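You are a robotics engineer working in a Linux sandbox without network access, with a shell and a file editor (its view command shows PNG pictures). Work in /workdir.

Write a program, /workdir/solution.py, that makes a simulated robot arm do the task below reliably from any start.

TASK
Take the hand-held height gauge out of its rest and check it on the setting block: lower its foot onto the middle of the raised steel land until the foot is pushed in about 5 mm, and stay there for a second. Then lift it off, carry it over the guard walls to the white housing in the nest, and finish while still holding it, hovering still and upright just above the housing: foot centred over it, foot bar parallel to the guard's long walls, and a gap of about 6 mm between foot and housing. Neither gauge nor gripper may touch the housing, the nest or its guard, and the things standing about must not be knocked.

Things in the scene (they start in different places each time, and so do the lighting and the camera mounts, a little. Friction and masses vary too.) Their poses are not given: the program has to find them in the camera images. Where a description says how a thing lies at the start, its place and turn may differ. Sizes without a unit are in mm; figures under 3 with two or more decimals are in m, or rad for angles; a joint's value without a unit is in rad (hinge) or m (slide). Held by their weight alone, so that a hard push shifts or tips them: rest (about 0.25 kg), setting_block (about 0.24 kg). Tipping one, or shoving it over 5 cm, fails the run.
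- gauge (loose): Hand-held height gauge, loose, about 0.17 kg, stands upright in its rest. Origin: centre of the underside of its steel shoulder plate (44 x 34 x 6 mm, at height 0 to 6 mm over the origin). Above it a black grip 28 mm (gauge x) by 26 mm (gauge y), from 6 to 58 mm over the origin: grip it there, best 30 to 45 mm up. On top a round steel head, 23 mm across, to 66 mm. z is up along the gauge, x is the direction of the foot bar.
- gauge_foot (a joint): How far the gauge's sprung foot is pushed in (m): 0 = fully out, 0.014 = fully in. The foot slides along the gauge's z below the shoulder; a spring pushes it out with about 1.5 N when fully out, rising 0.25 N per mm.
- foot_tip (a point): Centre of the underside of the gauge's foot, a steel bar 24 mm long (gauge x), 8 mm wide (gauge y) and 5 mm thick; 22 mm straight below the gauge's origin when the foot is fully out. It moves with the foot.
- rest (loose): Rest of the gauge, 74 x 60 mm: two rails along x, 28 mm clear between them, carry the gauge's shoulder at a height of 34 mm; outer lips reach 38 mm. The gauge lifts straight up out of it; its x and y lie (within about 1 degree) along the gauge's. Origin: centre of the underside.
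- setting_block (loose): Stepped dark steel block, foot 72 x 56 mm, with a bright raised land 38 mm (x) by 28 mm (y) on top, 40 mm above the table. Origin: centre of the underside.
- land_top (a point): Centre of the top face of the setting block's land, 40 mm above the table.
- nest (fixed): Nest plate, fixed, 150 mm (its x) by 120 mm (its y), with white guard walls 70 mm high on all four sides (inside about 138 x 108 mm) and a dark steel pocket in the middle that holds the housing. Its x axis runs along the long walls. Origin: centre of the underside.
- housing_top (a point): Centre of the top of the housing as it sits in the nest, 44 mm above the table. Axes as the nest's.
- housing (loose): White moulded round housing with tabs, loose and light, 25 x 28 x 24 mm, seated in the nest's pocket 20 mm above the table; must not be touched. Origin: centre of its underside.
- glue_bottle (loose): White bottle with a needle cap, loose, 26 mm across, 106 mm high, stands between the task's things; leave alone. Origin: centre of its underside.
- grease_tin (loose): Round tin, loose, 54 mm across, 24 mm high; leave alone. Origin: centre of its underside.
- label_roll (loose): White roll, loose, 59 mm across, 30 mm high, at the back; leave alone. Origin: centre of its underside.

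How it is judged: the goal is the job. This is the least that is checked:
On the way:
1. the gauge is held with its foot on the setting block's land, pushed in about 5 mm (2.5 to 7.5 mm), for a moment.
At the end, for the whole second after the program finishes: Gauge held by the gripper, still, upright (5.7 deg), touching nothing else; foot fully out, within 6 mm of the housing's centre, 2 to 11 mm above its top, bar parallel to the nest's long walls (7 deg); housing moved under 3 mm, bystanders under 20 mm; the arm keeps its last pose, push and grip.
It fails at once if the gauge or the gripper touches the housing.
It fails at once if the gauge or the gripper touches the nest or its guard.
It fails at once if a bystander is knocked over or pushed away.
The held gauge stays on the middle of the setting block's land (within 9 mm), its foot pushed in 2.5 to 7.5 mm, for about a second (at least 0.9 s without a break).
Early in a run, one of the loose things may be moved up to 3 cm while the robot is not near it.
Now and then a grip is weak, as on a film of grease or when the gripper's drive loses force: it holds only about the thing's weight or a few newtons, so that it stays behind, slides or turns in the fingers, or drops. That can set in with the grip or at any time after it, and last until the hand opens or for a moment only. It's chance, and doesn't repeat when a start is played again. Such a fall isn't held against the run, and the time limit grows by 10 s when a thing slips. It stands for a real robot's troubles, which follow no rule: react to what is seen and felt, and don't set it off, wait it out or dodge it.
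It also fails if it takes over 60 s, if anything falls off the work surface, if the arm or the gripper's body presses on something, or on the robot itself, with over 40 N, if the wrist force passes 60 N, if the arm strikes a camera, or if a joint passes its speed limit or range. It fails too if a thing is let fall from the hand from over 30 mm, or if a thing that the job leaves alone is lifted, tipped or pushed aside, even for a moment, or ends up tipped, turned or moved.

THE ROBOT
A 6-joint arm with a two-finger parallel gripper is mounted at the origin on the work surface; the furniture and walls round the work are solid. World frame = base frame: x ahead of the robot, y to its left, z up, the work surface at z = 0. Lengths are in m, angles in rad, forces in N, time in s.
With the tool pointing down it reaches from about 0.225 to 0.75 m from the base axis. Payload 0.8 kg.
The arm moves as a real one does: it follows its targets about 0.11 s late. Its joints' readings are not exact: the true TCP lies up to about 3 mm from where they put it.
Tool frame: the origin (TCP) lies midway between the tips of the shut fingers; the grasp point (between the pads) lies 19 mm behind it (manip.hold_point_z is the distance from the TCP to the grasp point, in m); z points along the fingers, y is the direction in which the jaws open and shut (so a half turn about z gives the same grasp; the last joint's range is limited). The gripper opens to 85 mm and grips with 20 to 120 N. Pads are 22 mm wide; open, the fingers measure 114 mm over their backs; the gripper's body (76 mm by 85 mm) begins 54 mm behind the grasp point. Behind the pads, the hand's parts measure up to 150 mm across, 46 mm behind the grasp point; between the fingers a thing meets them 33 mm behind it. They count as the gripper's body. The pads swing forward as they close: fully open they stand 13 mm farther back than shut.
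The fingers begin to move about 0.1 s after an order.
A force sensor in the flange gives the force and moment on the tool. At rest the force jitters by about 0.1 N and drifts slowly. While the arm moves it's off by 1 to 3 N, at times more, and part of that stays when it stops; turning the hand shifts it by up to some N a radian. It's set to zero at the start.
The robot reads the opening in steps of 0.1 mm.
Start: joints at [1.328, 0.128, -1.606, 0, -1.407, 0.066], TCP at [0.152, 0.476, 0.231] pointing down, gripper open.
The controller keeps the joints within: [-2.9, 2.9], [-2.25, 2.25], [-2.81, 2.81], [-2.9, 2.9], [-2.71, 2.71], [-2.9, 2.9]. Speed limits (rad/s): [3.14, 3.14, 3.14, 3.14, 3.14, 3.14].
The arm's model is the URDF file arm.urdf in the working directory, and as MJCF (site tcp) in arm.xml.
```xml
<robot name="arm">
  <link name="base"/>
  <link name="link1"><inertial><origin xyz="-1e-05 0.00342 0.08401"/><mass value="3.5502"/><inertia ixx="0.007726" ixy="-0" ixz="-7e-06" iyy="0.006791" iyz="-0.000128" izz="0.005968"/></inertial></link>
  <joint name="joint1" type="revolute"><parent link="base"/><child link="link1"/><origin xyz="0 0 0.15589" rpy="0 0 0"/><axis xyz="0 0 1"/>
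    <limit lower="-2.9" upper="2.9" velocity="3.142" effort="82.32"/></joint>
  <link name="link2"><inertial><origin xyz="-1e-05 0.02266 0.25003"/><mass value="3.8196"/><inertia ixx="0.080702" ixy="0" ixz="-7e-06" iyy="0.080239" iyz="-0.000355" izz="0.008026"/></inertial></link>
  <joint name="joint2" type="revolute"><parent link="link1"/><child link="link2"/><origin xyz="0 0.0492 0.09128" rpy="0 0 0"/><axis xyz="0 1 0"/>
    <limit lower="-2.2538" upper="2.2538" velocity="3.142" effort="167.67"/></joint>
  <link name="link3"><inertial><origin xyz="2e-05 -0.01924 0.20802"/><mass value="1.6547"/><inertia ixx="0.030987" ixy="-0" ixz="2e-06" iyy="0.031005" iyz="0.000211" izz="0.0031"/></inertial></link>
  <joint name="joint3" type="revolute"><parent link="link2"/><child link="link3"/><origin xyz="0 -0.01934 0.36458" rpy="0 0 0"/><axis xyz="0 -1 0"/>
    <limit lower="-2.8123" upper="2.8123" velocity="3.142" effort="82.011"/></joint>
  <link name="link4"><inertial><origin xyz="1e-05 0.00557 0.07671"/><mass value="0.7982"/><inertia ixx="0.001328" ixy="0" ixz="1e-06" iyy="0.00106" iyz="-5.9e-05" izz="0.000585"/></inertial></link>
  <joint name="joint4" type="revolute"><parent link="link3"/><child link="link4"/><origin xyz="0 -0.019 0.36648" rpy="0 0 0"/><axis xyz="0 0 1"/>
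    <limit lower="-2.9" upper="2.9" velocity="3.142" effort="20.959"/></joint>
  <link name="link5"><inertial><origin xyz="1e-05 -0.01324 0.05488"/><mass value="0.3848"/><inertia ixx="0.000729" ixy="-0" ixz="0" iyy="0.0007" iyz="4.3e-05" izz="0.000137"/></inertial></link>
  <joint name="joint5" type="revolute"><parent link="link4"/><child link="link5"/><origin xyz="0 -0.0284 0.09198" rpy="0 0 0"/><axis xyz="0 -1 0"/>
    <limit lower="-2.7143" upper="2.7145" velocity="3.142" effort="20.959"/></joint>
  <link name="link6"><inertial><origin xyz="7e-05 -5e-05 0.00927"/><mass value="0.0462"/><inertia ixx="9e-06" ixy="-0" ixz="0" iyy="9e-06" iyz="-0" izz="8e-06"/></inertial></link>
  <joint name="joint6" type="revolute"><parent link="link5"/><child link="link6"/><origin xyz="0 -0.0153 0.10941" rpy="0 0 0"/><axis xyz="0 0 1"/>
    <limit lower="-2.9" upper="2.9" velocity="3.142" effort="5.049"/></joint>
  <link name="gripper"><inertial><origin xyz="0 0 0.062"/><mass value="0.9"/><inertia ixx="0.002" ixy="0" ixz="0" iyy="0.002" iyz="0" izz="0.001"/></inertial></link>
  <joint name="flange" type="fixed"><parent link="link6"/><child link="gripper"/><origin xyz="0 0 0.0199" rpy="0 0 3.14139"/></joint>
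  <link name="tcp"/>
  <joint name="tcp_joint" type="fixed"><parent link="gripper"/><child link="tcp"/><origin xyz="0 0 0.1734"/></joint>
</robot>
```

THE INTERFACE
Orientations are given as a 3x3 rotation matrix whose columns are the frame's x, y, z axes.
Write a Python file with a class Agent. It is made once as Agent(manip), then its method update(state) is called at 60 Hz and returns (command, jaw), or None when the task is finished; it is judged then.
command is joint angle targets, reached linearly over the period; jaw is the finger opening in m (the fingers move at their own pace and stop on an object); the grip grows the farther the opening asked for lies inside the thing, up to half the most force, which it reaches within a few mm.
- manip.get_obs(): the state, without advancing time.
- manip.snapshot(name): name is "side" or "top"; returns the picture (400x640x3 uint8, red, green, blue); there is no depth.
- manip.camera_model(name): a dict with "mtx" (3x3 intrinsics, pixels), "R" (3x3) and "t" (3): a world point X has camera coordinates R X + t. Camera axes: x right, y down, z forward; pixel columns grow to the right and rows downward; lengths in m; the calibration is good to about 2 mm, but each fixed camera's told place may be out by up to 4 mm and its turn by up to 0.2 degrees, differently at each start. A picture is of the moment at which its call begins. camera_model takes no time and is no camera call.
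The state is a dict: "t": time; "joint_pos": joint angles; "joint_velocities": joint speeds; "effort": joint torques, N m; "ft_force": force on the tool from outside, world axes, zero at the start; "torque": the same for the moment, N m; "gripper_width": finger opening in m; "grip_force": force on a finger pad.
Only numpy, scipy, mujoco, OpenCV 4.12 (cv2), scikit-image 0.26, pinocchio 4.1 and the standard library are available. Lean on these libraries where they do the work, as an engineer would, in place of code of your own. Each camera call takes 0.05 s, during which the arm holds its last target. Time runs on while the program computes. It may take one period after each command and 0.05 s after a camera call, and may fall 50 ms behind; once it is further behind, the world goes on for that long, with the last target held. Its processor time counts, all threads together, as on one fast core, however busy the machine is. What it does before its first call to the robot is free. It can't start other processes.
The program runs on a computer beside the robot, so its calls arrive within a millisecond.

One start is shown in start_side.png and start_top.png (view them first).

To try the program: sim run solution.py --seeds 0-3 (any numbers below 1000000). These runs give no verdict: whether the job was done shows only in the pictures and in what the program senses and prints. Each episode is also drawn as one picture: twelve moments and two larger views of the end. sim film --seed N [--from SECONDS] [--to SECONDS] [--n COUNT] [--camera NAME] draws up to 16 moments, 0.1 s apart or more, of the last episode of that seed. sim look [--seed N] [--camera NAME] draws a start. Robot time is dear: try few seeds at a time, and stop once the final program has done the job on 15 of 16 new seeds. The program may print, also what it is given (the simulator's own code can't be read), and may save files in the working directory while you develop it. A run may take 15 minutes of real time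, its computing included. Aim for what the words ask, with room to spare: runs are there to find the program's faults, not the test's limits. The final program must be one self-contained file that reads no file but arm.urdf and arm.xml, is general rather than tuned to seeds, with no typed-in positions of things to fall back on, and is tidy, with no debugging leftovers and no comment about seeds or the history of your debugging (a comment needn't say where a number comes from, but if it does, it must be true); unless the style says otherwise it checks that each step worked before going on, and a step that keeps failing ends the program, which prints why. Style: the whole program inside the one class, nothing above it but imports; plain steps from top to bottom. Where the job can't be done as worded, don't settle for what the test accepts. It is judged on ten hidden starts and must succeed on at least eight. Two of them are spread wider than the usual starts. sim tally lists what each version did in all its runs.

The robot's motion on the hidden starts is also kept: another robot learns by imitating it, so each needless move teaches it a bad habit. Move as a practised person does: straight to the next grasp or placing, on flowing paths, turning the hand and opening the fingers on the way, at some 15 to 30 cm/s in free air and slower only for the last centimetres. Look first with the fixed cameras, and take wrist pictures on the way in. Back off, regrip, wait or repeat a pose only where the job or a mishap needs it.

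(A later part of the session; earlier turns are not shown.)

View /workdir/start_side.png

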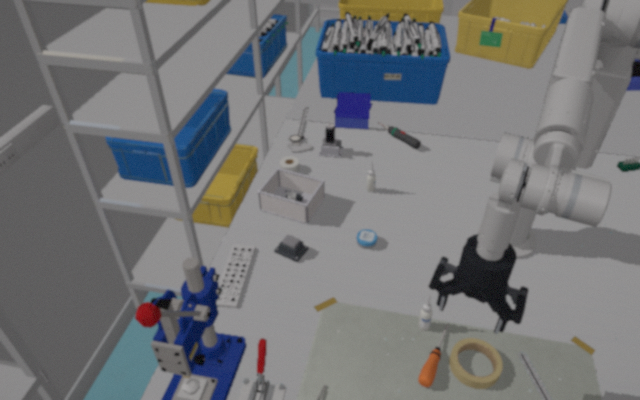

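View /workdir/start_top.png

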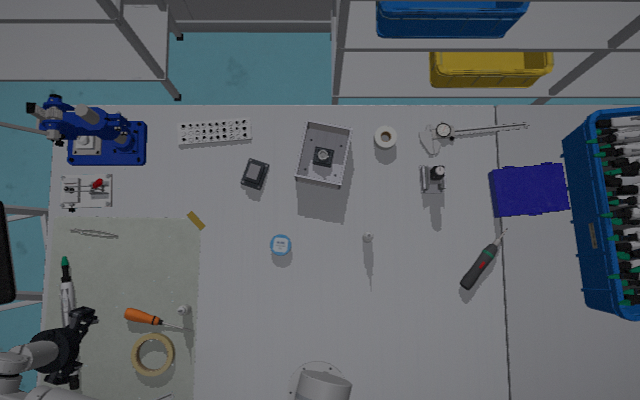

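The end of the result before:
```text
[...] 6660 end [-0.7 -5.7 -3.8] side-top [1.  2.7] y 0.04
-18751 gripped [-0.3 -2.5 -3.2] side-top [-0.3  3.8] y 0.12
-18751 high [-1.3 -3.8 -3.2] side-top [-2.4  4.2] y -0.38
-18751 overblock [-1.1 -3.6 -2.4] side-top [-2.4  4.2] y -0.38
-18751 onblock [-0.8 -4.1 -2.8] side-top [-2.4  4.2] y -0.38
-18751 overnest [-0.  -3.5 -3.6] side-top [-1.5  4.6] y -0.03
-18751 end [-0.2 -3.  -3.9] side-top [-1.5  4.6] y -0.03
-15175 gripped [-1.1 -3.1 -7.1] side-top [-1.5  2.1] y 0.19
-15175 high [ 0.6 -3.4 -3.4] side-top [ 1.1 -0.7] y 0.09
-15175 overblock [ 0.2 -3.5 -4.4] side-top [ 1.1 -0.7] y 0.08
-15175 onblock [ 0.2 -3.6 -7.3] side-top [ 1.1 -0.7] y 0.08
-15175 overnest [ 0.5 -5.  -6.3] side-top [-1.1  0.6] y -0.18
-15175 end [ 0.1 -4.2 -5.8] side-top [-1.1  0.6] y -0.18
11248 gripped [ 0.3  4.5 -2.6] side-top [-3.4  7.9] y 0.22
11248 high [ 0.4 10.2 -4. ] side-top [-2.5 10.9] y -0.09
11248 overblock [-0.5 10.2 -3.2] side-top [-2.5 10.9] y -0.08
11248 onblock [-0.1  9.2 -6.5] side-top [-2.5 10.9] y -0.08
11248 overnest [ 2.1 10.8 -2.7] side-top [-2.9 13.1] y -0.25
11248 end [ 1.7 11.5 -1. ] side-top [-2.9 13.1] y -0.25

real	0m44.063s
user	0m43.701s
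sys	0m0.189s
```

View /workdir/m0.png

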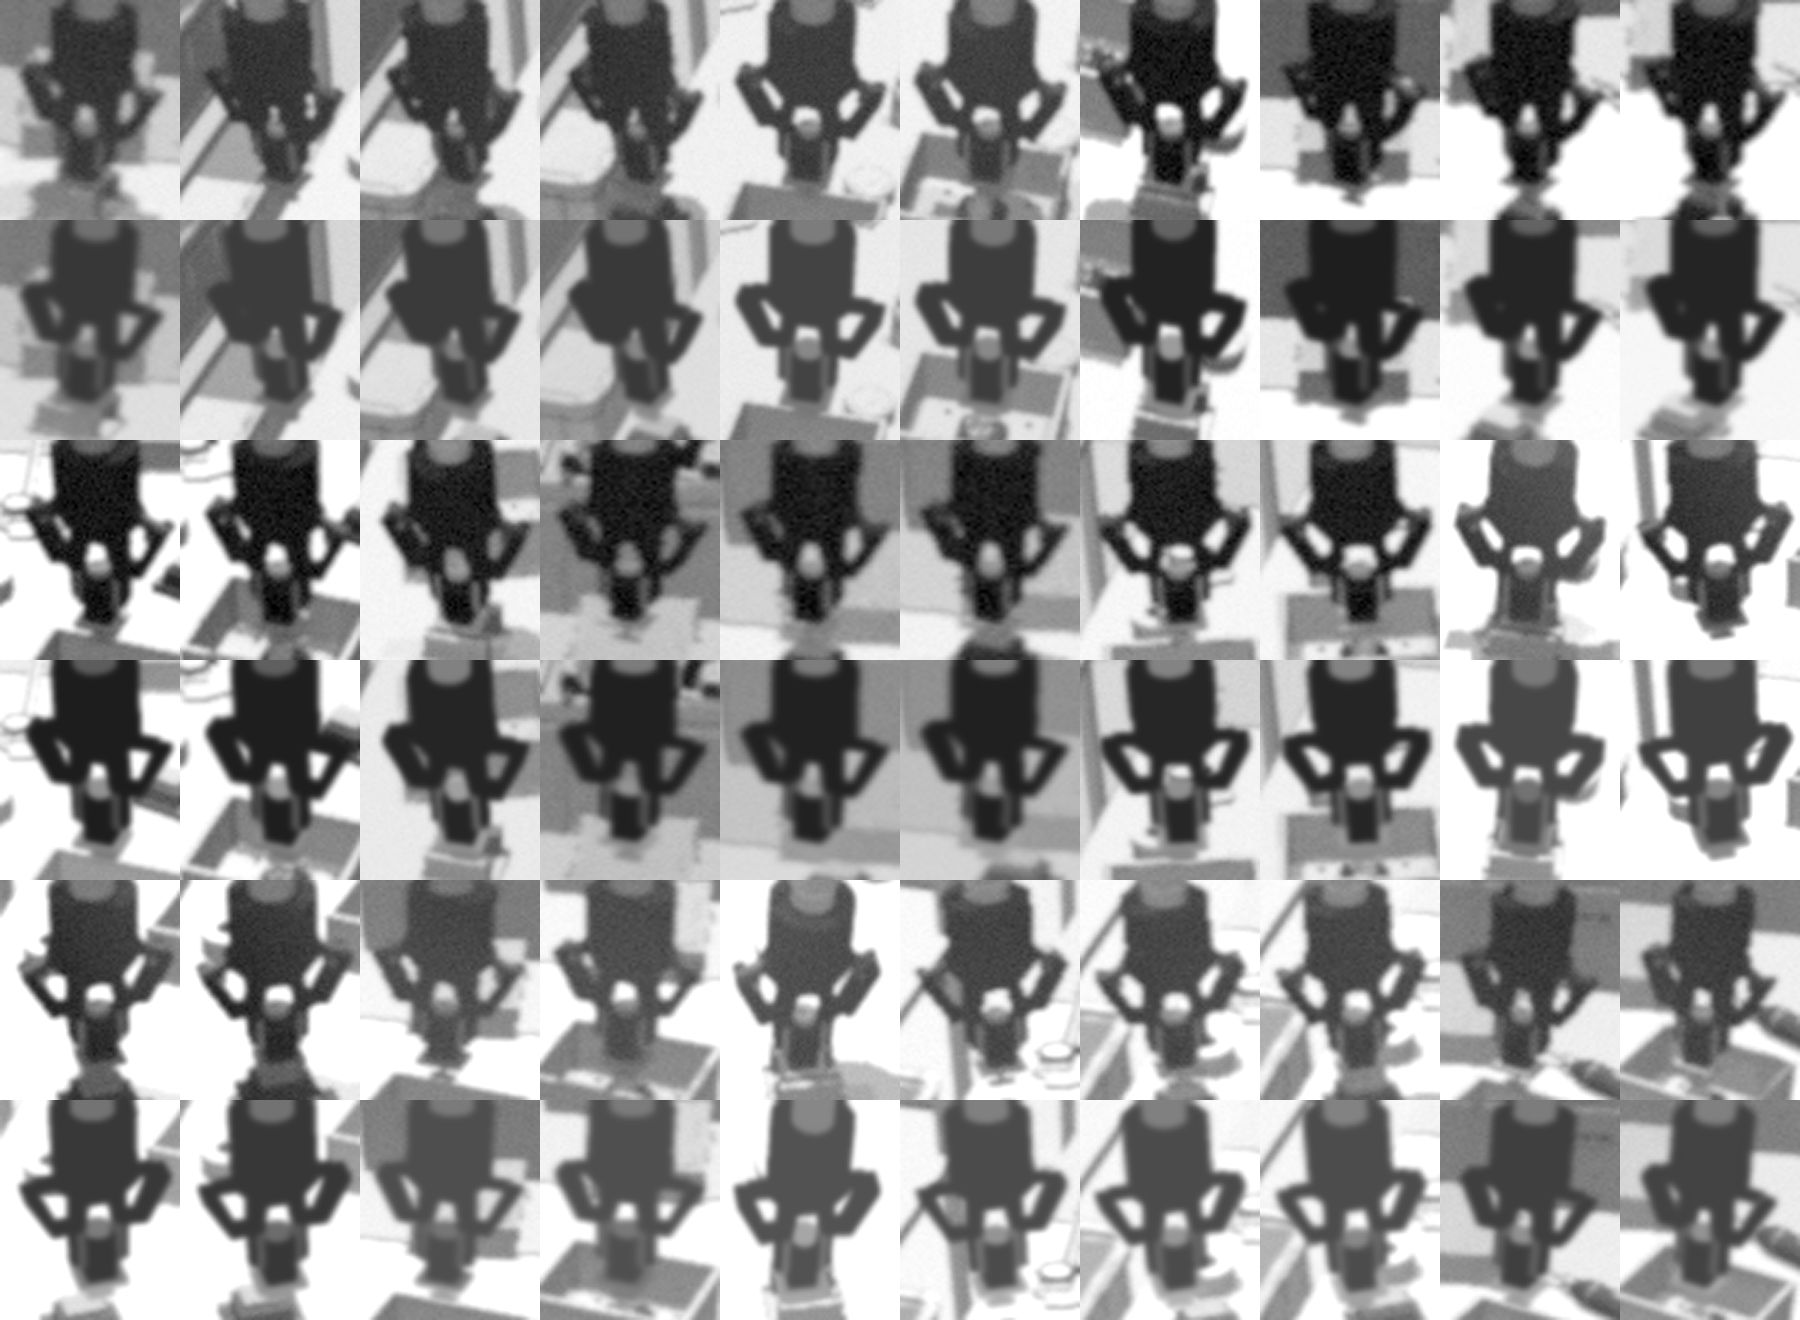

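```bash
cd /workdir; cat > solution.py <<'E'
import time

import cv2
import mujoco
import numpy as np
from scipy.spatial.transform import Rotation
from skimage.feature import peak_local_max


class Agent:
    """Checks the height gauge on the setting block, then hovers it over the housing.

    Things are found by drawing simple solids into a picture and moving them until they fit.
    The top camera gives their places. The side camera, which the arm never hides, follows
    what has moved and lines the held gauge up. The foot's height is felt on the block.

    The steps are generators: a bare yield waits one period, "yield True" asks for more
    computing time. A hand pose is (x, y, z, yaw, pitch) of the grasp point. A seen pose is
    (x, y, z, yaw, shift, slide), the last two being the gauge's offset in the fingers.
    """

    PERIOD = 1 / 60
    SPEED, TURN_SPEED, RAMP = 0.28, 1.2, 0.4
    OPEN, SHUT = 0.058, 0.020
    FIRM = 30.0                      # pad force of a sound grip
    GRIP_UP, FOOT_DOWN = 0.040, 0.022  # grasp point and foot tip, from the gauge's origin
    HANG = GRIP_UP + FOOT_DOWN
    RAILS, LAND, HOUSING = 0.034, 0.040, 0.044
    CARRY = 0.130 + HANG             # the foot clears the bottle and the guard
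    GATE = 0.050                     # room under the foot until the grip has been looked at
    PRESS, GAP = 0.005, 0.006
    BLUR = {"top": 0.5, "side": 1.1}
    X, Y, Z, YAW, SHIFT, SLIDE = np.eye(6)

    class Mishap(Exception):
        """Something went wrong that a fresh grip may put right."""

    class Failure(Exception):
        """The job cannot go on."""

    def __init__(self, manip):
        cv2.setNumThreads(1)
        self.models = self.build_models()
        self.arm = mujoco.MjModel.from_xml_path("arm.xml")
        self.kinematics = mujoco.MjData(self.arm)
        self.manip = manip
        self.cameras = {name: manip.camera_model(name) for name in ("top", "side")}
        self.state = manip.get_obs()
        self.joints = np.array(self.state["joint_pos"])
        self.origin, self.strokes, self.clock = self.hand(), [], 0.0
        self.jaw, self.holding = self.state["gripper_width"], False
        self.steps = self.job()

    def update(self, state):
        self.state = state
        deadline = time.process_time() + self.PERIOD / 2
        try:
            if self.holding and state["grip_force"] < self.FIRM:
                self.holding = False
                self.steps.throw(self.Mishap("the grip went weak"))
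            while next(self.steps) and time.process_time() < deadline:
                pass
        except StopIteration:
            return None
        except self.Failure as why:
            print(f"Stopped: {why}")
            return None
        self.clock += self.PERIOD
        self.joints = self.solve(self.target(self.clock), self.joints)
        return self.joints, self.jaw

    # ---------------------------------------------------------------- the job

    def job(self):
        yield from self.survey()
        yield from self.reach()
        for _ in range(4):
            try:
                yield from self.grip()
                touch = yield from self.check_on_block()
                yield from self.hover(touch)
                return
            except self.Mishap as why:
                print(f"Taking the gauge afresh: {why}")
                self.holding = False
                yield from self.recover()
        raise self.Failure("the gauge could not be held in four tries")

    def survey(self):
        """Find the gauge, the block and the nest in both cameras."""
        top, side = self.picture("top").mean(2), self.picture("side")
        self.backdrop = side.max(2)
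        self.top, self.side = {}, {}
        spots = self.busy_spots(top)
        for name in ("block", "gauge", "nest"):
            self.top[name], quality = yield from self.search(top, name, spots)
            self.note('top', name, self.top[name], quality)
            if quality < 0.3:
                raise self.Failure(f"the {name} was not found")
            spots = [s for s in spots if np.linalg.norm((s - self.top[name])[:2]) > 0.05]
            self.side[name], quality = yield from self.locate("side", side.mean(2), name, self.top[name], 6)
            self.note('side', name, self.side[name]-self.top[name], quality)

    def reach(self):
        """Bring the opening hand down around the gauge."""
        self.jaw = self.OPEN
        height = self.RAILS + self.GRIP_UP
        yield from self.travel(self.top["gauge"], height + 0.075)
        yield from self.follow("gauge", self.picture("side"))
        self.go(xy=self.top["gauge"][:2], yaw=self.facing(self.top["gauge"]), z=height)
        yield from self.arrive()

    def grip(self):
        """Close across the gauge's x axis, which shows the hand broadside to the side camera."""
        self.jaw = self.SHUT
        for _ in range(60):
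            if self.state["grip_force"] > 1.5 * self.FIRM:
                break
            yield
        if not self.gauge_in_hand():
            raise self.Mishap("the fingers closed on nothing")
        self.holding = True
        self.gripped_at = self.aim()
        self.grip_view = self.picture("side"), self.hand()
        self.shift = None

    def check_on_block(self):
        """Press the foot in on the land for a second; returns the hand's height at first touch."""
        expected = self.LAND + self.HANG
        yield from self.travel(self.top["block"], expected + self.GATE, meanwhile=self.learn_grip())
        picture, hand = self.picture("side"), self.hand()
        yield from self.follow("block", picture)
        place, slide = yield from self.line_up("block", picture, hand)
        self.go(xy=place, z=expected + slide + 0.008)
        yield from self.arrive(0.25)

        creep = self.stroke([0, 0, -0.017, 0, 0], 1.4, 0.1)
        yield from self.wait(0.25)
        heights, forces, touch = [], [], None
        while touch is None or self.target(self.clock)[2] > touch - self.PRESS + 0.0006:
            if self.clock > creep[2]:
                raise self.Mishap("the foot did not meet the land")
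            heights.append(self.hand()[2])
            forces.append(self.state["ft_force"][2])
            touch = self.spring_onset(np.array(heights), np.array(forces))
            yield
        self.brake()
        self.note('touch', (touch-expected)*1e3, (self.aim()[2]-touch)*1e3)
        yield from self.wait(1.1)
        self.note('force', self.state["ft_force"][2]-np.mean(forces[:10]))
        return touch

    def hover(self, touch):
        """Carry the gauge over the guard and hold it just above the housing."""
        height = touch + self.HOUSING - self.LAND + self.GAP
        yield from self.travel(self.top["nest"], height + self.GATE)
        place, slide = yield from self.line_up("nest", self.picture("side"), self.hand())
        self.go(xy=place, z=height + 0.010)
        yield from self.arrive(0.25)
        self.stroke([0, 0, -0.010, 0, 0], 0.35, 0.25)
        yield from self.arrive(-0.1)
        place, slide = yield from self.line_up("nest", self.picture("side"), self.hand())
        self.note('left', (place-self.aim()[:2])*1e3)

    def recover(self):
        self.brake()
        yield from self.arrive(-0.1)
        raise self.Failure("no recovery")

    def gauge_in_hand(self):
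        return self.state["gripper_width"] > self.SHUT + 0.0015

    @staticmethod
    def spring_onset(heights, forces):
        """The height at which the force begins to follow the foot's spring, if it does."""
        if len(heights) < 12:
            return None
        onsets = (heights[4:-4] + heights[5:-3]) / 2
        pressed = onsets[:, None] - heights
        errors = np.var(forces - (pressed > 0) * (1.5 + 250 * pressed), axis=1)
        return onsets[errors.argmin()] if errors.min() < 0.6 * np.var(forces) else None

    # ---------------------------------------------------------------- looking

    def picture(self, camera):
        return np.float32(self.manip.snapshot(camera))

    def follow(self, name, picture):
        """Allow for the thing having been moved since it was last seen."""
        pose, quality = yield from self.locate("side", picture.mean(2), name, self.side[name], 14)
        moved = pose - self.side[name]
        self.note('follow', name, moved, quality)
        if np.linalg.norm(moved[:2]) > 0.004:
            moved[3] *= abs(moved[3]) > 0.1
            self.top[name], self.side[name] = self.top[name] + moved, pose

    def learn_grip(self):
        """Measure how far off the middle of the pads the gauge was gripped."""
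        picture, hand = self.grip_view
        seen, quality = yield from self.see_held(picture, hand, 0.0, self.SHIFT, np.arange(-12, 13, 3) / 1000)
        self.shift = seen[4]
        self.note('grip', seen-np.r_[hand[:4],0,0], quality)

    def line_up(self, name, picture, hand):
        """Where the hand must be for the foot to be over the thing, and how far the gauge has slid."""
        seen, quality = yield from self.see_held(picture, hand, self.shift, self.SLIDE, np.arange(-6, 46, 3) / 1000)
        yaw = self.aim()[3]
        in_hand = self.shift * np.array([np.cos(yaw), np.sin(yaw)])
        by_side = self.side[name][:2] - (seen - np.r_[hand, 0])[:2] - in_hand
        by_top = self.top[name][:2]
        sight = by_top - self.eye("side")[:2]
        sight /= np.linalg.norm(sight)
        self.note('lineup', name, seen-np.r_[hand[:4],0,0], quality, (by_side-by_top)*1e3)
        place = by_side + 0.6 * sight * (sight @ (by_top - by_side))
        return place, seen[5]

    def see_held(self, picture, hand, shift, axis, offsets):
        """Fit the hand and the gauge in it, the gauge being free along one axis."""
        image = picture.max(2)
        _, pose = self.match("side", image, "held", np.r_[hand[:4], shift, 0], 7)
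        misfit = self.comparison("side", image, "held", pose, self.backdrop)
        errors = []
        for offset in offsets:
            errors.append(np.abs(misfit(pose + offset * axis)).sum())
            yield True
        pose = pose + offsets[np.argmin(errors)] * axis
        return (yield from self.refine(misfit, pose, 0.001 * np.array([self.X, self.Y, axis])))

    def busy_spots(self, image):
        """The places within reach that show the most contrast in the top picture."""
        detail = cv2.GaussianBlur(image, (0, 0), 2) - cv2.GaussianBlur(image, (0, 0), 6)
        peaks = peak_local_max(cv2.GaussianBlur(detail ** 2, (0, 0), 7), min_distance=8)
        spots = [np.r_[self.unproject("top", (u, v), 0.03)[:2], 0, 0, 0, 0] for v, u in peaks]
        return [s for s in spots if 0.25 < np.hypot(s[0], s[1]) < 0.76 and abs(s[1]) < 1.7 * s[0]][:16]

    def search(self, image, name, spots):
        """Try the model on every spot and at every turn in the top picture, then fit the best."""
        tries = []
        for spot in spots:
            for yaw in np.radians(np.arange(0, 180, 20)):
                tries.append(self.match("top", image, name, spot + yaw * self.YAW, 20 if name == "nest" else 13))
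            yield True
        guess = max(tries, key=lambda t: t[0])[1]
        return (yield from self.locate("top", image, name, guess, 4, np.arange(-90, 90, 7.5)))

    def locate(self, camera, image, name, guess, reach, turns=(-10, 0, 10)):
        """Fit a thing that stands within `reach` pixels of the guess."""
        tries = []
        for turn in np.radians(turns):
            tries.append(self.match(camera, image, name, guess + turn * self.YAW, reach))
            yield True
        poses = [pose for _, pose in sorted(tries, key=lambda t: -t[0])[:12]]
        misfit = self.comparison(camera, image, name, poses[0])
        errors = []
        for pose in poses:
            errors.append(np.abs(misfit(pose)).sum())
            yield True
        steps = np.array([0.0008 * self.X, 0.0008 * self.Y, 0.02 * self.YAW])
        return (yield from self.refine(misfit, poses[np.argmin(errors)], steps))

    def match(self, camera, image, name, pose, reach):
        """Slide the model, drawn in its usual shades, over the picture; returns score and pose."""
        window = self.window(camera, name, pose)
        drawn = self.models[name]["shades"][self.draw(camera, name, pose, window, 2)]
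        drawn = cv2.GaussianBlur(cv2.resize(drawn, window[2:], interpolation=cv2.INTER_AREA), (0, 0), 0.7)
        seen = self.crop(image, window, reach)
        scores = (cv2.matchTemplate(seen, drawn, cv2.TM_CCOEFF_NORMED)
                  + cv2.matchTemplate(self.edges(seen), self.edges(drawn), cv2.TM_CCOEFF_NORMED))
        _, score, _, at = cv2.minMaxLoc(scores / 2)
        middle = pose[:3] + [0, 0, 0.04]
        moved = self.unproject(camera, self.project(camera, middle) + at - reach, middle[2]) - middle
        return score, pose + np.r_[moved[:2], 0, 0, 0, 0]

    def comparison(self, camera, image, name, near, backdrop=None):
        """A function of the pose: picture minus drawing, each face taking the shade that suits it."""
        window, count, fine = self.window(camera, name, near), len(self.models[name]["shades"]), 3
        w, h = window[2:]
        cell = count * np.add.outer(np.arange(h * fine) // fine * w, np.arange(w * fine) // fine)
        seen = self.edges(self.crop(image, window)).ravel()

        def misfit(pose):
            if pose is None:
                return seen
            cover = np.bincount((cell + self.draw(camera, name, pose, window, fine)).ravel(), minlength=h * w * count)
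            cover = cv2.GaussianBlur(np.float32(cover).reshape(h, w, count) / fine ** 2, (0, 0), self.BLUR[camera])
            if backdrop is not None:
                cover = np.dstack([cover, cover[..., 0] * self.crop(backdrop, window) / 100])
            basis = self.edges(cover).reshape(h * w, -1)
            shades = np.linalg.solve(basis.T @ basis + 0.01 * np.eye(basis.shape[1]), basis.T @ seen)
            return seen - basis @ np.float32(shades)
        return misfit

    @staticmethod
    def refine(misfit, pose, steps):
        """Robust Gauss-Newton, in slices so that the arm moves on; returns pose and share explained."""
        for _ in range(8):
            error, slope = misfit(pose), []
            for step in steps:
                slope.append((misfit(pose + step) - misfit(pose - step)) / 2)
                yield True
            weighted = slope / (1 + (error / 7) ** 2)
            move = np.clip(-1.3 * np.linalg.lstsq(weighted @ np.transpose(slope), weighted @ error)[0], -4, 4)
            pose = pose + move @ steps
            if abs(move).max() < 0.15:
                break
        return pose, 1 - error.var() / misfit(None).var()

    def draw(self, camera, name, pose, window, fine):
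        """A picture of the model's face labels, `fine` times finer than the camera's."""
        model = self.models[name]
        eye = (self.eye(camera) - pose[:3]) @ self.turned(pose[3])
        pixels = self.project(camera, self.corners(name, pose))
        pixels = np.rint(((pixels - window[:2] + 0.5) * fine - 0.5) * 16).astype(np.int32)
        order = np.argsort(model["layers"] - np.linalg.norm(model["centres"] - eye[:2], axis=1) / 10, kind="stable")
        facing = (model["normals"] * (eye - model["anchors"])).sum(1) >= 0
        labels = np.zeros((window[3] * fine, window[2] * fine), np.uint8)
        for i in order[facing[order]]:
            cv2.fillConvexPoly(labels, cv2.convexHull(pixels[model["spans"][i]]), model["labels"][i], cv2.LINE_8, 4)
        return labels

    def corners(self, name, pose):
        model = self.models[name]
        corners = model["corners"] + np.outer(model["loose"], [pose[4], 0, -pose[5]])
        return corners @ self.turned(pose[3]).T + pose[:3]

    def window(self, camera, name, pose):
        pixels = self.project(camera, self.corners(name, pose))
        low, high = np.floor(pixels.min(0)) - 4, np.ceil(pixels.max(0)) + 4
        return tuple(int(v) for v in (*low, *(high - low)))

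    @staticmethod
    def crop(image, window, pad=0):
        u, v, w, h = window
        return cv2.getRectSubPix(image, (w + 2 * pad, h + 2 * pad), (u + (w - 1) / 2, v + (h - 1) / 2))

    @staticmethod
    def edges(image):
        """Plays down shadows and uneven light."""
        return image - 0.9 * cv2.GaussianBlur(image, (0, 0), 2.5)

    def eye(self, camera):
        return -self.cameras[camera]["R"].T @ self.cameras[camera]["t"]

    def project(self, camera, points):
        model = self.cameras[camera]
        pixels = (points @ model["R"].T + model["t"]) @ model["mtx"].T
        return pixels[..., :2] / pixels[..., 2:]

    def unproject(self, camera, pixel, z):
        model, eye = self.cameras[camera], self.eye(camera)
        ray = model["R"].T @ np.linalg.solve(model["mtx"], [*pixel, 1])
        return eye + ray * (z - eye[2]) / ray[2]

    # ---------------------------------------------------------------- moving

    def travel(self, thing, height, meanwhile=()):
        """Up, across and down to `height` in one arc; returns as the hand comes in over the thing."""
        rise = self.go(z=self.CARRY) if self.aim()[2] < self.CARRY else 0
        delay = max(rise - self.RAMP, 0)
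        across = delay + self.go(xy=thing[:2], yaw=self.facing(thing), z=self.CARRY, delay=delay)
        self.go(z=height, delay=across - 0.3)
        over = self.clock + across - 0.25
        yield from meanwhile
        yield from self.wait(over - self.clock)

    def facing(self, thing):
        """The nearest yaw that puts the jaws along the thing's x axis within the last joint's range."""
        here = self.aim()
        turn = (thing[3] - here[3]) % np.pi - np.pi / 2
        wrist = self.joints[5] - turn + np.arctan2(thing[1], thing[0]) - self.joints[0]
        return here[3] + turn + (np.pi * np.sign(wrist) if abs(wrist) > 2.6 else 0)

    def go(self, xy=None, z=None, yaw=None, pitch=None, delay=0.0):
        """Add a stroke that ends at the given values; returns how long it takes."""
        aim = self.aim()
        wanted = [*(aim[:2] if xy is None else xy), z, yaw, pitch]
        change = np.array([0 if w is None else w - a for w, a in zip(wanted, aim)])
        span = max(np.linalg.norm(change[:3]) / self.SPEED, np.linalg.norm(change[3:]) / self.TURN_SPEED, 0.3)
        ramp = min(span, self.RAMP)
        self.stroke(change, span, ramp, delay)
        return span + ramp

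    def stroke(self, change, span, ramp, delay=0.0):
        """Strokes are spells of steady speed with soft ends; where they overlap, they blend."""
        start = self.clock + delay
        self.strokes.append([np.array(change) / span, start, start + span, ramp])
        return self.strokes[-1]

    def brake(self):
        for stroke in self.strokes:
            stroke[2] = np.clip(self.clock, stroke[1], stroke[2])

    def target(self, when):
        def eased(t, ramp):
            within = np.clip(t, 0, ramp)
            return within / 2 - ramp / (2 * np.pi) * np.sin(np.pi * within / ramp) + max(t - ramp, 0)
        return self.origin + sum(speed * (eased(when - start, ramp) - eased(when - stop, ramp))
                                 for speed, start, stop, ramp in self.strokes)

    def aim(self):
        """Where the strokes will leave the hand."""
        return self.origin + sum(speed * (stop - start) for speed, start, stop, _ in self.strokes)

    def arrive(self, early=0.0):
        yield from self.wait(max(stop + ramp for _, _, stop, ramp in self.strokes) - early - self.clock)

    def wait(self, seconds):
        for _ in range(round(seconds / self.PERIOD)):
            yield

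    def hand(self):
        """The hand's pose as the joints read it."""
        point, axes = self.forward(self.state["joint_pos"])
        yaw = np.arctan2(axes[0, 1], -axes[1, 1])
        return np.r_[point, yaw, np.arctan2(-axes[2, 0], -axes[2, 2])]

    def forward(self, joints):
        self.kinematics.qpos[:] = joints
        mujoco.mj_kinematics(self.arm, self.kinematics)
        mujoco.mj_comPos(self.arm, self.kinematics)
        axes = self.kinematics.site_xmat[0].reshape(3, 3).copy()
        return self.kinematics.site_xpos[0] - self.manip.hold_point_z * axes[:, 2], axes

    def solve(self, pose, joints):
        wanted, jacobian = self.turned(pose[3], pose[4]) * [1, -1, -1], np.zeros((6, 6))
        for _ in range(2):
            point, axes = self.forward(joints)
            mujoco.mj_jac(self.arm, self.kinematics, jacobian[:3], jacobian[3:], point, self.arm.site_bodyid[0])
            error = np.r_[pose[:3] - point, Rotation.from_matrix(wanted @ axes.T).as_rotvec()]
            joints = joints + np.linalg.solve(jacobian.T @ jacobian + 1e-5 * np.eye(6), jacobian.T @ error)
        return joints

    @staticmethod
    def turned(yaw, pitch=0.0):
        c, s, cp, sp = np.cos(yaw), np.sin(yaw), np.cos(pitch), np.sin(pitch)
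        return np.array([[c * cp, -s, c * sp], [s * cp, c, s * sp], [-sp, 0, cp]])

    # ---------------------------------------------------------------- shapes (mm)

    @staticmethod
    def build_models():
        """A model is a list of convex pieces: (corners, outward normal, drawing layer, label, shade, loose)."""
        both, flat = (1, -1), np.zeros(3)

        def box(lx, ly, x=0, y=0):
            return np.array([[1, 1], [-1, 1], [-1, -1], [1, -1]]) * [lx / 2, ly / 2] + [x, y]

        def disc(diameter):
            angles = np.arange(12) * np.pi / 6
            return np.c_[np.cos(angles), np.sin(angles)] * diameter / 2

        def upright(outline, *heights):
            return np.array([[x, y, z] for z in heights for x, y in outline], float)

        def link(profile, width, side):
            return np.array([[x, side * y, z] for y, z in profile for x in (-width / 2, width / 2)], float)

        def prisms(*parts):
            pieces = []
            for n, (outline, bottom, top, layer, shade) in enumerate(parts):
                centre = outline.mean(0)
                walls = zip(outline, np.roll(outline, -1, 0)) if len(outline) == 4 else ()
                for i, (a, b) in enumerate(walls):
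                    pieces.append((upright([a, b], bottom, top), centre, np.r_[(a + b) / 2 - centre, 0], layer, (n, i % 2), shade / 2, 0))
                if len(outline) > 4:
                    pieces.append((upright(outline, bottom, top), centre, flat, layer, (n, 0), shade / 2, 0))
                pieces.append((upright(outline, top), centre, np.array([0, 0, 1]), layer, (n, 2), shade, 0))
            return pieces

        def lumps(*parts, loose=0):
            shades = {"black": 0.2, "pad": 0.35, "steel": 0.55, "plate": 0.6, "head": 0.7, "wrist": 0.6}
            return [(points, points.mean(0)[:2].round(6), flat, layer, look, shades[look], loose) for points, layer, look in parts]

        def model(pieces):
            points, centres, normals, layers, keys, shades, loose = zip(*pieces)
            looks = dict(zip(keys, shades))
            sizes = [len(p) for p in points]
            return {"corners": np.vstack(points) / 1000, "loose": np.repeat(loose, sizes),
                    "spans": [slice(end - size, end) for size, end in zip(sizes, np.cumsum(sizes))],
                    "anchors": np.array([p[0] for p in points]) / 1000, "normals": np.array(normals),
                    "centres": np.array(centres) / 1000, "layers": np.array(layers),
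                    "labels": [1 + list(looks).index(key) for key in keys], "shades": np.float32([1, *looks.values()])}

        in_rest = prisms((box(74, 60), 0, 5, 0, 0.95),
                         *[(box(62, 10, y=s * 19), 5, 34, 1, 0.75) for s in both],
                         *[(box(61, 5, y=s * 26.5), 5, 38, 1, 1.0) for s in both],
                         (box(44, 34), 34, 40, 2, 0.85), (box(26, 23), 40, 92, 3, 0.15), (disc(23), 92, 100, 4, 1.05))
        block = prisms((box(72, 56), 0, 7, 0, 0.35), (box(48, 38), 7, 30, 1, 0.35), (box(38, 28), 30, 40, 2, 0.95))
        nest = prisms((box(150, 120), 0, 12, 0, 0.95), (box(46, 50), 12, 21, 1, 0.3), (disc(26), 21, 44, 1, 1.0),
                      *[(box(148, 4, y=s * 56.5), 12, 70, 1, 1.05) for s in both],
                      *[(box(4, 109, x=s * 72), 12, 70, 1, 1.05) for s in both])
        # The held gauge and the hand, in the hand's axes and from the grasp point.
        gauge = lumps((upright(box(8, 24), -62, -57), 0, "steel"), (upright(box(8, 8), -57, -40), 0, "steel"),
                      (upright(box(34, 44), -40, -34), 0, "steel"), (upright(box(34, 44), -34), 0, "plate"),
                      (upright(box(23, 26), -34, 18), 1, "black"), (upright(disc(23), 18, 26), 1, "head"), loose=1)
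        hand = lumps(*[part for s in both for part in (
            (upright(box(19, 6.4, y=s * 17.2), -19, 23), 1, "pad"),
            (upright(box(10, 5.5, y=s * 23.2), -19, 23), 1, "black"),
            (upright(box(19, 28, y=s * 28), 23, 28), 1, "black"),
            (link([(34, 23), (42, 23), (63, 68), (63, 75), (52, 75)], 21, s), 1, "black"),
            (link([(30, 76), (52, 76), (52, 78), (30, 78)], 21, s), 1, "black"),
            (link([(14, 28), (24, 28), (22, 85), (6, 85)], 25, s), 1, "black"),
            (link([(0, 56), (14, 56), (34, 76), (34, 100), (0, 100)], 27, s), 2, "black"))],
            (np.vstack([upright(disc(44), 78), upright(disc(73), 100, 150)]), 3, "black"),
            (upright(disc(36), 150, 175), 3, "wrist"))
        return {"gauge": model(in_rest), "block": model(block), "nest": model(nest), "held": model(gauge + hand)}
E
cat > devtail.txt <<'E'


import pickle, os
Base = Agent
class Agent(Base):
    def __init__(self, manip):
        self.log=[]; self.pics=[]; self.notes=[]
        super().__init__(manip)
    def note(self,*a):
        def f(x):
            if isinstance(x,np.ndarray): return str((x*[1e3,1e3,1e3,57.3,1e3,1e3] if len(x)==6 else x).round(1).tolist())
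            return f'{x:.2f}' if isinstance(x,(float,np.floating)) else str(x)
        self.notes.append((self.state['t'],)+a)
        if a[0] not in QUIET: print(f"{self.state['t']:.2f}",*map(f,a))
    def picture(self,camera):
        im=super().picture(camera); self.pics.append((camera,np.uint8(im),self.state['t'],self.hand())); return im
    def update(self,state):
        r=super().update(state)
        self.log.append(dict(state,pose=self.target(self.clock),hand=self.hand(),jaw=self.jaw,holding=self.holding))
        if r is None or len(self.log)%600==0:
            name=f"{abs(self.cameras['top']['t'][0])*1e6:.0f}_{TAG}"
            pickle.dump(dict(log=self.log,pics=self.pics,cams=self.cameras,notes=self.notes,top=getattr(self,'top',0),side=getattr(self,'side',0)),open(f'data/r_{name}.pkl','wb'))
            if r is None: print(name)
        return r
QUIET=()
E
cat > truth.txt <<'E'
TAG='truth'
def job(self):
    yield from self.survey(); yield from self.reach(); yield from self.grip()
    touch = yield from self.check_on_block()
    pic,hand=self.picture('side'),self.hand()
    self.go(z=touch-0.0008); yield from self.arrive(-.1)
    self.note('at',np.r_[self.aim()[:2]-self.top['block'][:2]]*1e3)
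    self.holding=False
    for w in np.linspace(.026,.05,24):
        self.jaw=w; yield
    yield from self.wait(.2)
    self.go(z=.2); a=self.aim(); ang=np.arctan2(a[1],a[0]); ang+=-.55*np.sign(ang)
    self.go(xy=.45*np.array([np.cos(ang),np.sin(ang)]),delay=.4)
    yield from self.line_up('block',pic,hand)
    yield from self.arrive(-.1)
    self.picture('top'); self.picture('side')
Agent.job=job
E
cat solution.py devtail.txt truth.txt > dev.py; sim run dev.py --seeds 10-13 | grep -v drawn
```

```text
seed 10: ran (13.5 s)
  peaks (forces smoothed over 0.04 s; joint_speed as a share of its limit): {'wrist_N': 3.52, 'joint_speed': 0.24}
  printed:
    0.45 top block [602.6, -132.0, 0.0, -5.1, 0.0, 0.0] 0.84
    0.50 side block [-0.5, 5.4, 0.0, 0.7, 0.0, 0.0] 0.81
    0.85 top gauge [493.7, 360.3, 0.0, 0.4, 0.0, 0.0] 0.77
    0.90 side gauge [-1.0, 5.4, 0.0, 0.9, 0.0, 0.0] 0.81
    1.32 top nest [472.2, -296.9, 0.0, -7.6, 0.0, 0.0] 0.62
    1.40 side nest [1.1, 17.8, 0.0, 0.1, 0.0, 0.0] 0.59
    2.95 follow gauge [0.1, -0.4, 0.0, -0.0, 0.0, 0.0] 0.70
    4.00 grip [-0.9, 2.5, 0.0, 0.0, 3.7, 0.0] 0.68
    6.42 follow block [6.4, -19.5, 0.0, 0.2, 0.0, 0.0] 0.76
    6.57 lineup block [-0.5, 3.8, 0.0, 0.0, 3.7, 1.2] 0.87 [-0.4, -2.1]
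    7.53 touch 6.88 -5.18
    8.63 force 0.86
    9.38 at [-0.6, -1.0]
    10.07 lineup block [-1.0, 4.3, 0.0, 0.0, 3.7, 1.2] 0.84 [0.2, -2.6]
    7182_truth
seed 11: ran (14.57 s)
  peaks (forces smoothed over 0.04 s; joint_speed as a share of its limit): {'wrist_N': 3.76, 'joint_speed': 0.37}
  printed:
    0.43 top block [382.4, 177.4, 0.0, 138.3, 0.0, 0.0] 0.73
    0.48 side block [11.7, -2.6, 0.0, 0.6, 0.0, 0.0] 0.79
    0.83 top gauge [423.0, -203.5, 0.0, -2.0, 0.0, 0.0] 0.76
    0.88 side gauge [12.8, -3.2, 0.0, -0.4, 0.0, 0.0] 0.75
    1.32 top nest [563.9, -41.1, 0.0, 0.9, 0.0, 0.0] 0.59
    1.48 side nest [13.5, 1.1, 0.0, -1.1, 0.0, 0.0] 0.55
    4.40 follow gauge [0.4, -2.7, 0.0, 1.9, 0.0, 0.0] 0.77
    5.45 grip [6.4, -6.0, 0.0, 0.0, 1.2, 0.0] 0.81
    7.45 follow block [-8.5, 25.3, 0.0, -0.1, 0.0, 0.0] 0.75
    7.57 lineup block [5.9, -7.2, 0.0, 0.0, 1.2, 0.5] 0.74 [5.1, 3.8]
    8.97 touch 0.93 -5.14
    10.07 force 3.71
    10.82 at [5.3, 1.9]
    11.52 lineup block [4.8, -5.2, 0.0, 0.0, 1.2, 1.5] 0.64 [6.1, 1.8]
    1538_truth
seed 12: ran (13.48 s)
  peaks (forces smoothed over 0.04 s; joint_speed as a share of its limit): {'wrist_N': 4.49, 'joint_speed': 0.25}
  printed:
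    0.45 top block [660.6, 20.3, 0.0, -7.9, 0.0, 0.0] 0.83
    0.52 side block [-0.1, 2.9, 0.0, 0.7, 0.0, 0.0] 0.85
    0.92 top gauge [440.4, 194.9, 0.0, -7.7, 0.0, 0.0] 0.78
    1.03 side gauge [-0.3, -0.4, 0.0, 1.9, 0.0, 0.0] 0.82
    1.45 top nest [494.4, -260.6, 0.0, 1.2, 0.0, 0.0] 0.75
    1.52 side nest [2.3, 0.7, 0.0, 1.0, 0.0, 0.0] 0.68
    3.22 follow gauge [0.2, -0.3, 0.0, -0.1, 0.0, 0.0] 0.75
    4.30 grip [-0.8, -2.2, 0.0, 0.0, 0.7, 0.0] 0.76
    5.87 follow block [-12.7, 8.8, 0.0, -1.4, 0.0, 0.0] 0.77
    6.02 lineup block [1.3, -2.5, 0.0, 0.0, 0.7, 1.2] 0.85 [-1.5, 4.7]
    7.47 touch 0.92 -5.06
    8.57 force 2.54
    9.32 at [-0.5, 1.9]
    10.02 lineup block [1.2, -2.1, 0.0, 0.0, 0.7, 1.5] 0.76 [-1.4, 4.4]
    18483_truth
seed 13: ran (13.15 s)
  peaks (forces smoothed over 0.04 s; joint_speed as a share of its limit): {'wrist_N': 3.36, 'joint_speed': 0.21}
  printed:
    0.43 top block [545.0, 23.2, 0.0, 160.1, 0.0, 0.0] 0.86
    0.48 side block [-5.8, 0.2, 0.0, -0.7, 0.0, 0.0] 0.88
    0.87 top gauge [486.4, 289.5, 0.0, 165.3, 0.0, 0.0] 0.71
    0.95 side gauge [-4.5, -1.4, 0.0, 0.3, 0.0, 0.0] 0.81
    1.40 top nest [412.1, -272.3, 0.0, 14.0, 0.0, 0.0] 0.66
    1.48 side nest [-3.6, -2.4, 0.0, 0.7, 0.0, 0.0] 0.61
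    3.15 follow gauge [0.1, -0.4, 0.0, 1.6, 0.0, 0.0] 0.70
    4.20 grip [-3.1, -4.3, 0.0, 0.0, 1.8, 0.0] 0.70
    5.80 follow block [-6.3, -28.0, 0.0, -0.9, 0.0, 0.0] 0.78
    5.88 lineup block [-2.4, -5.7, 0.0, 0.0, 1.8, 1.9] 0.82 [-4.0, 4.2]
    7.40 touch 0.82 -5.05
    8.50 force 3.78
    9.25 at [-3.3, 1.3]
    9.95 lineup block [-3.1, -5.4, 0.0, 0.0, 1.8, 2.0] 0.76 [-3.3, 3.8]
    16010_truth
4 run
```

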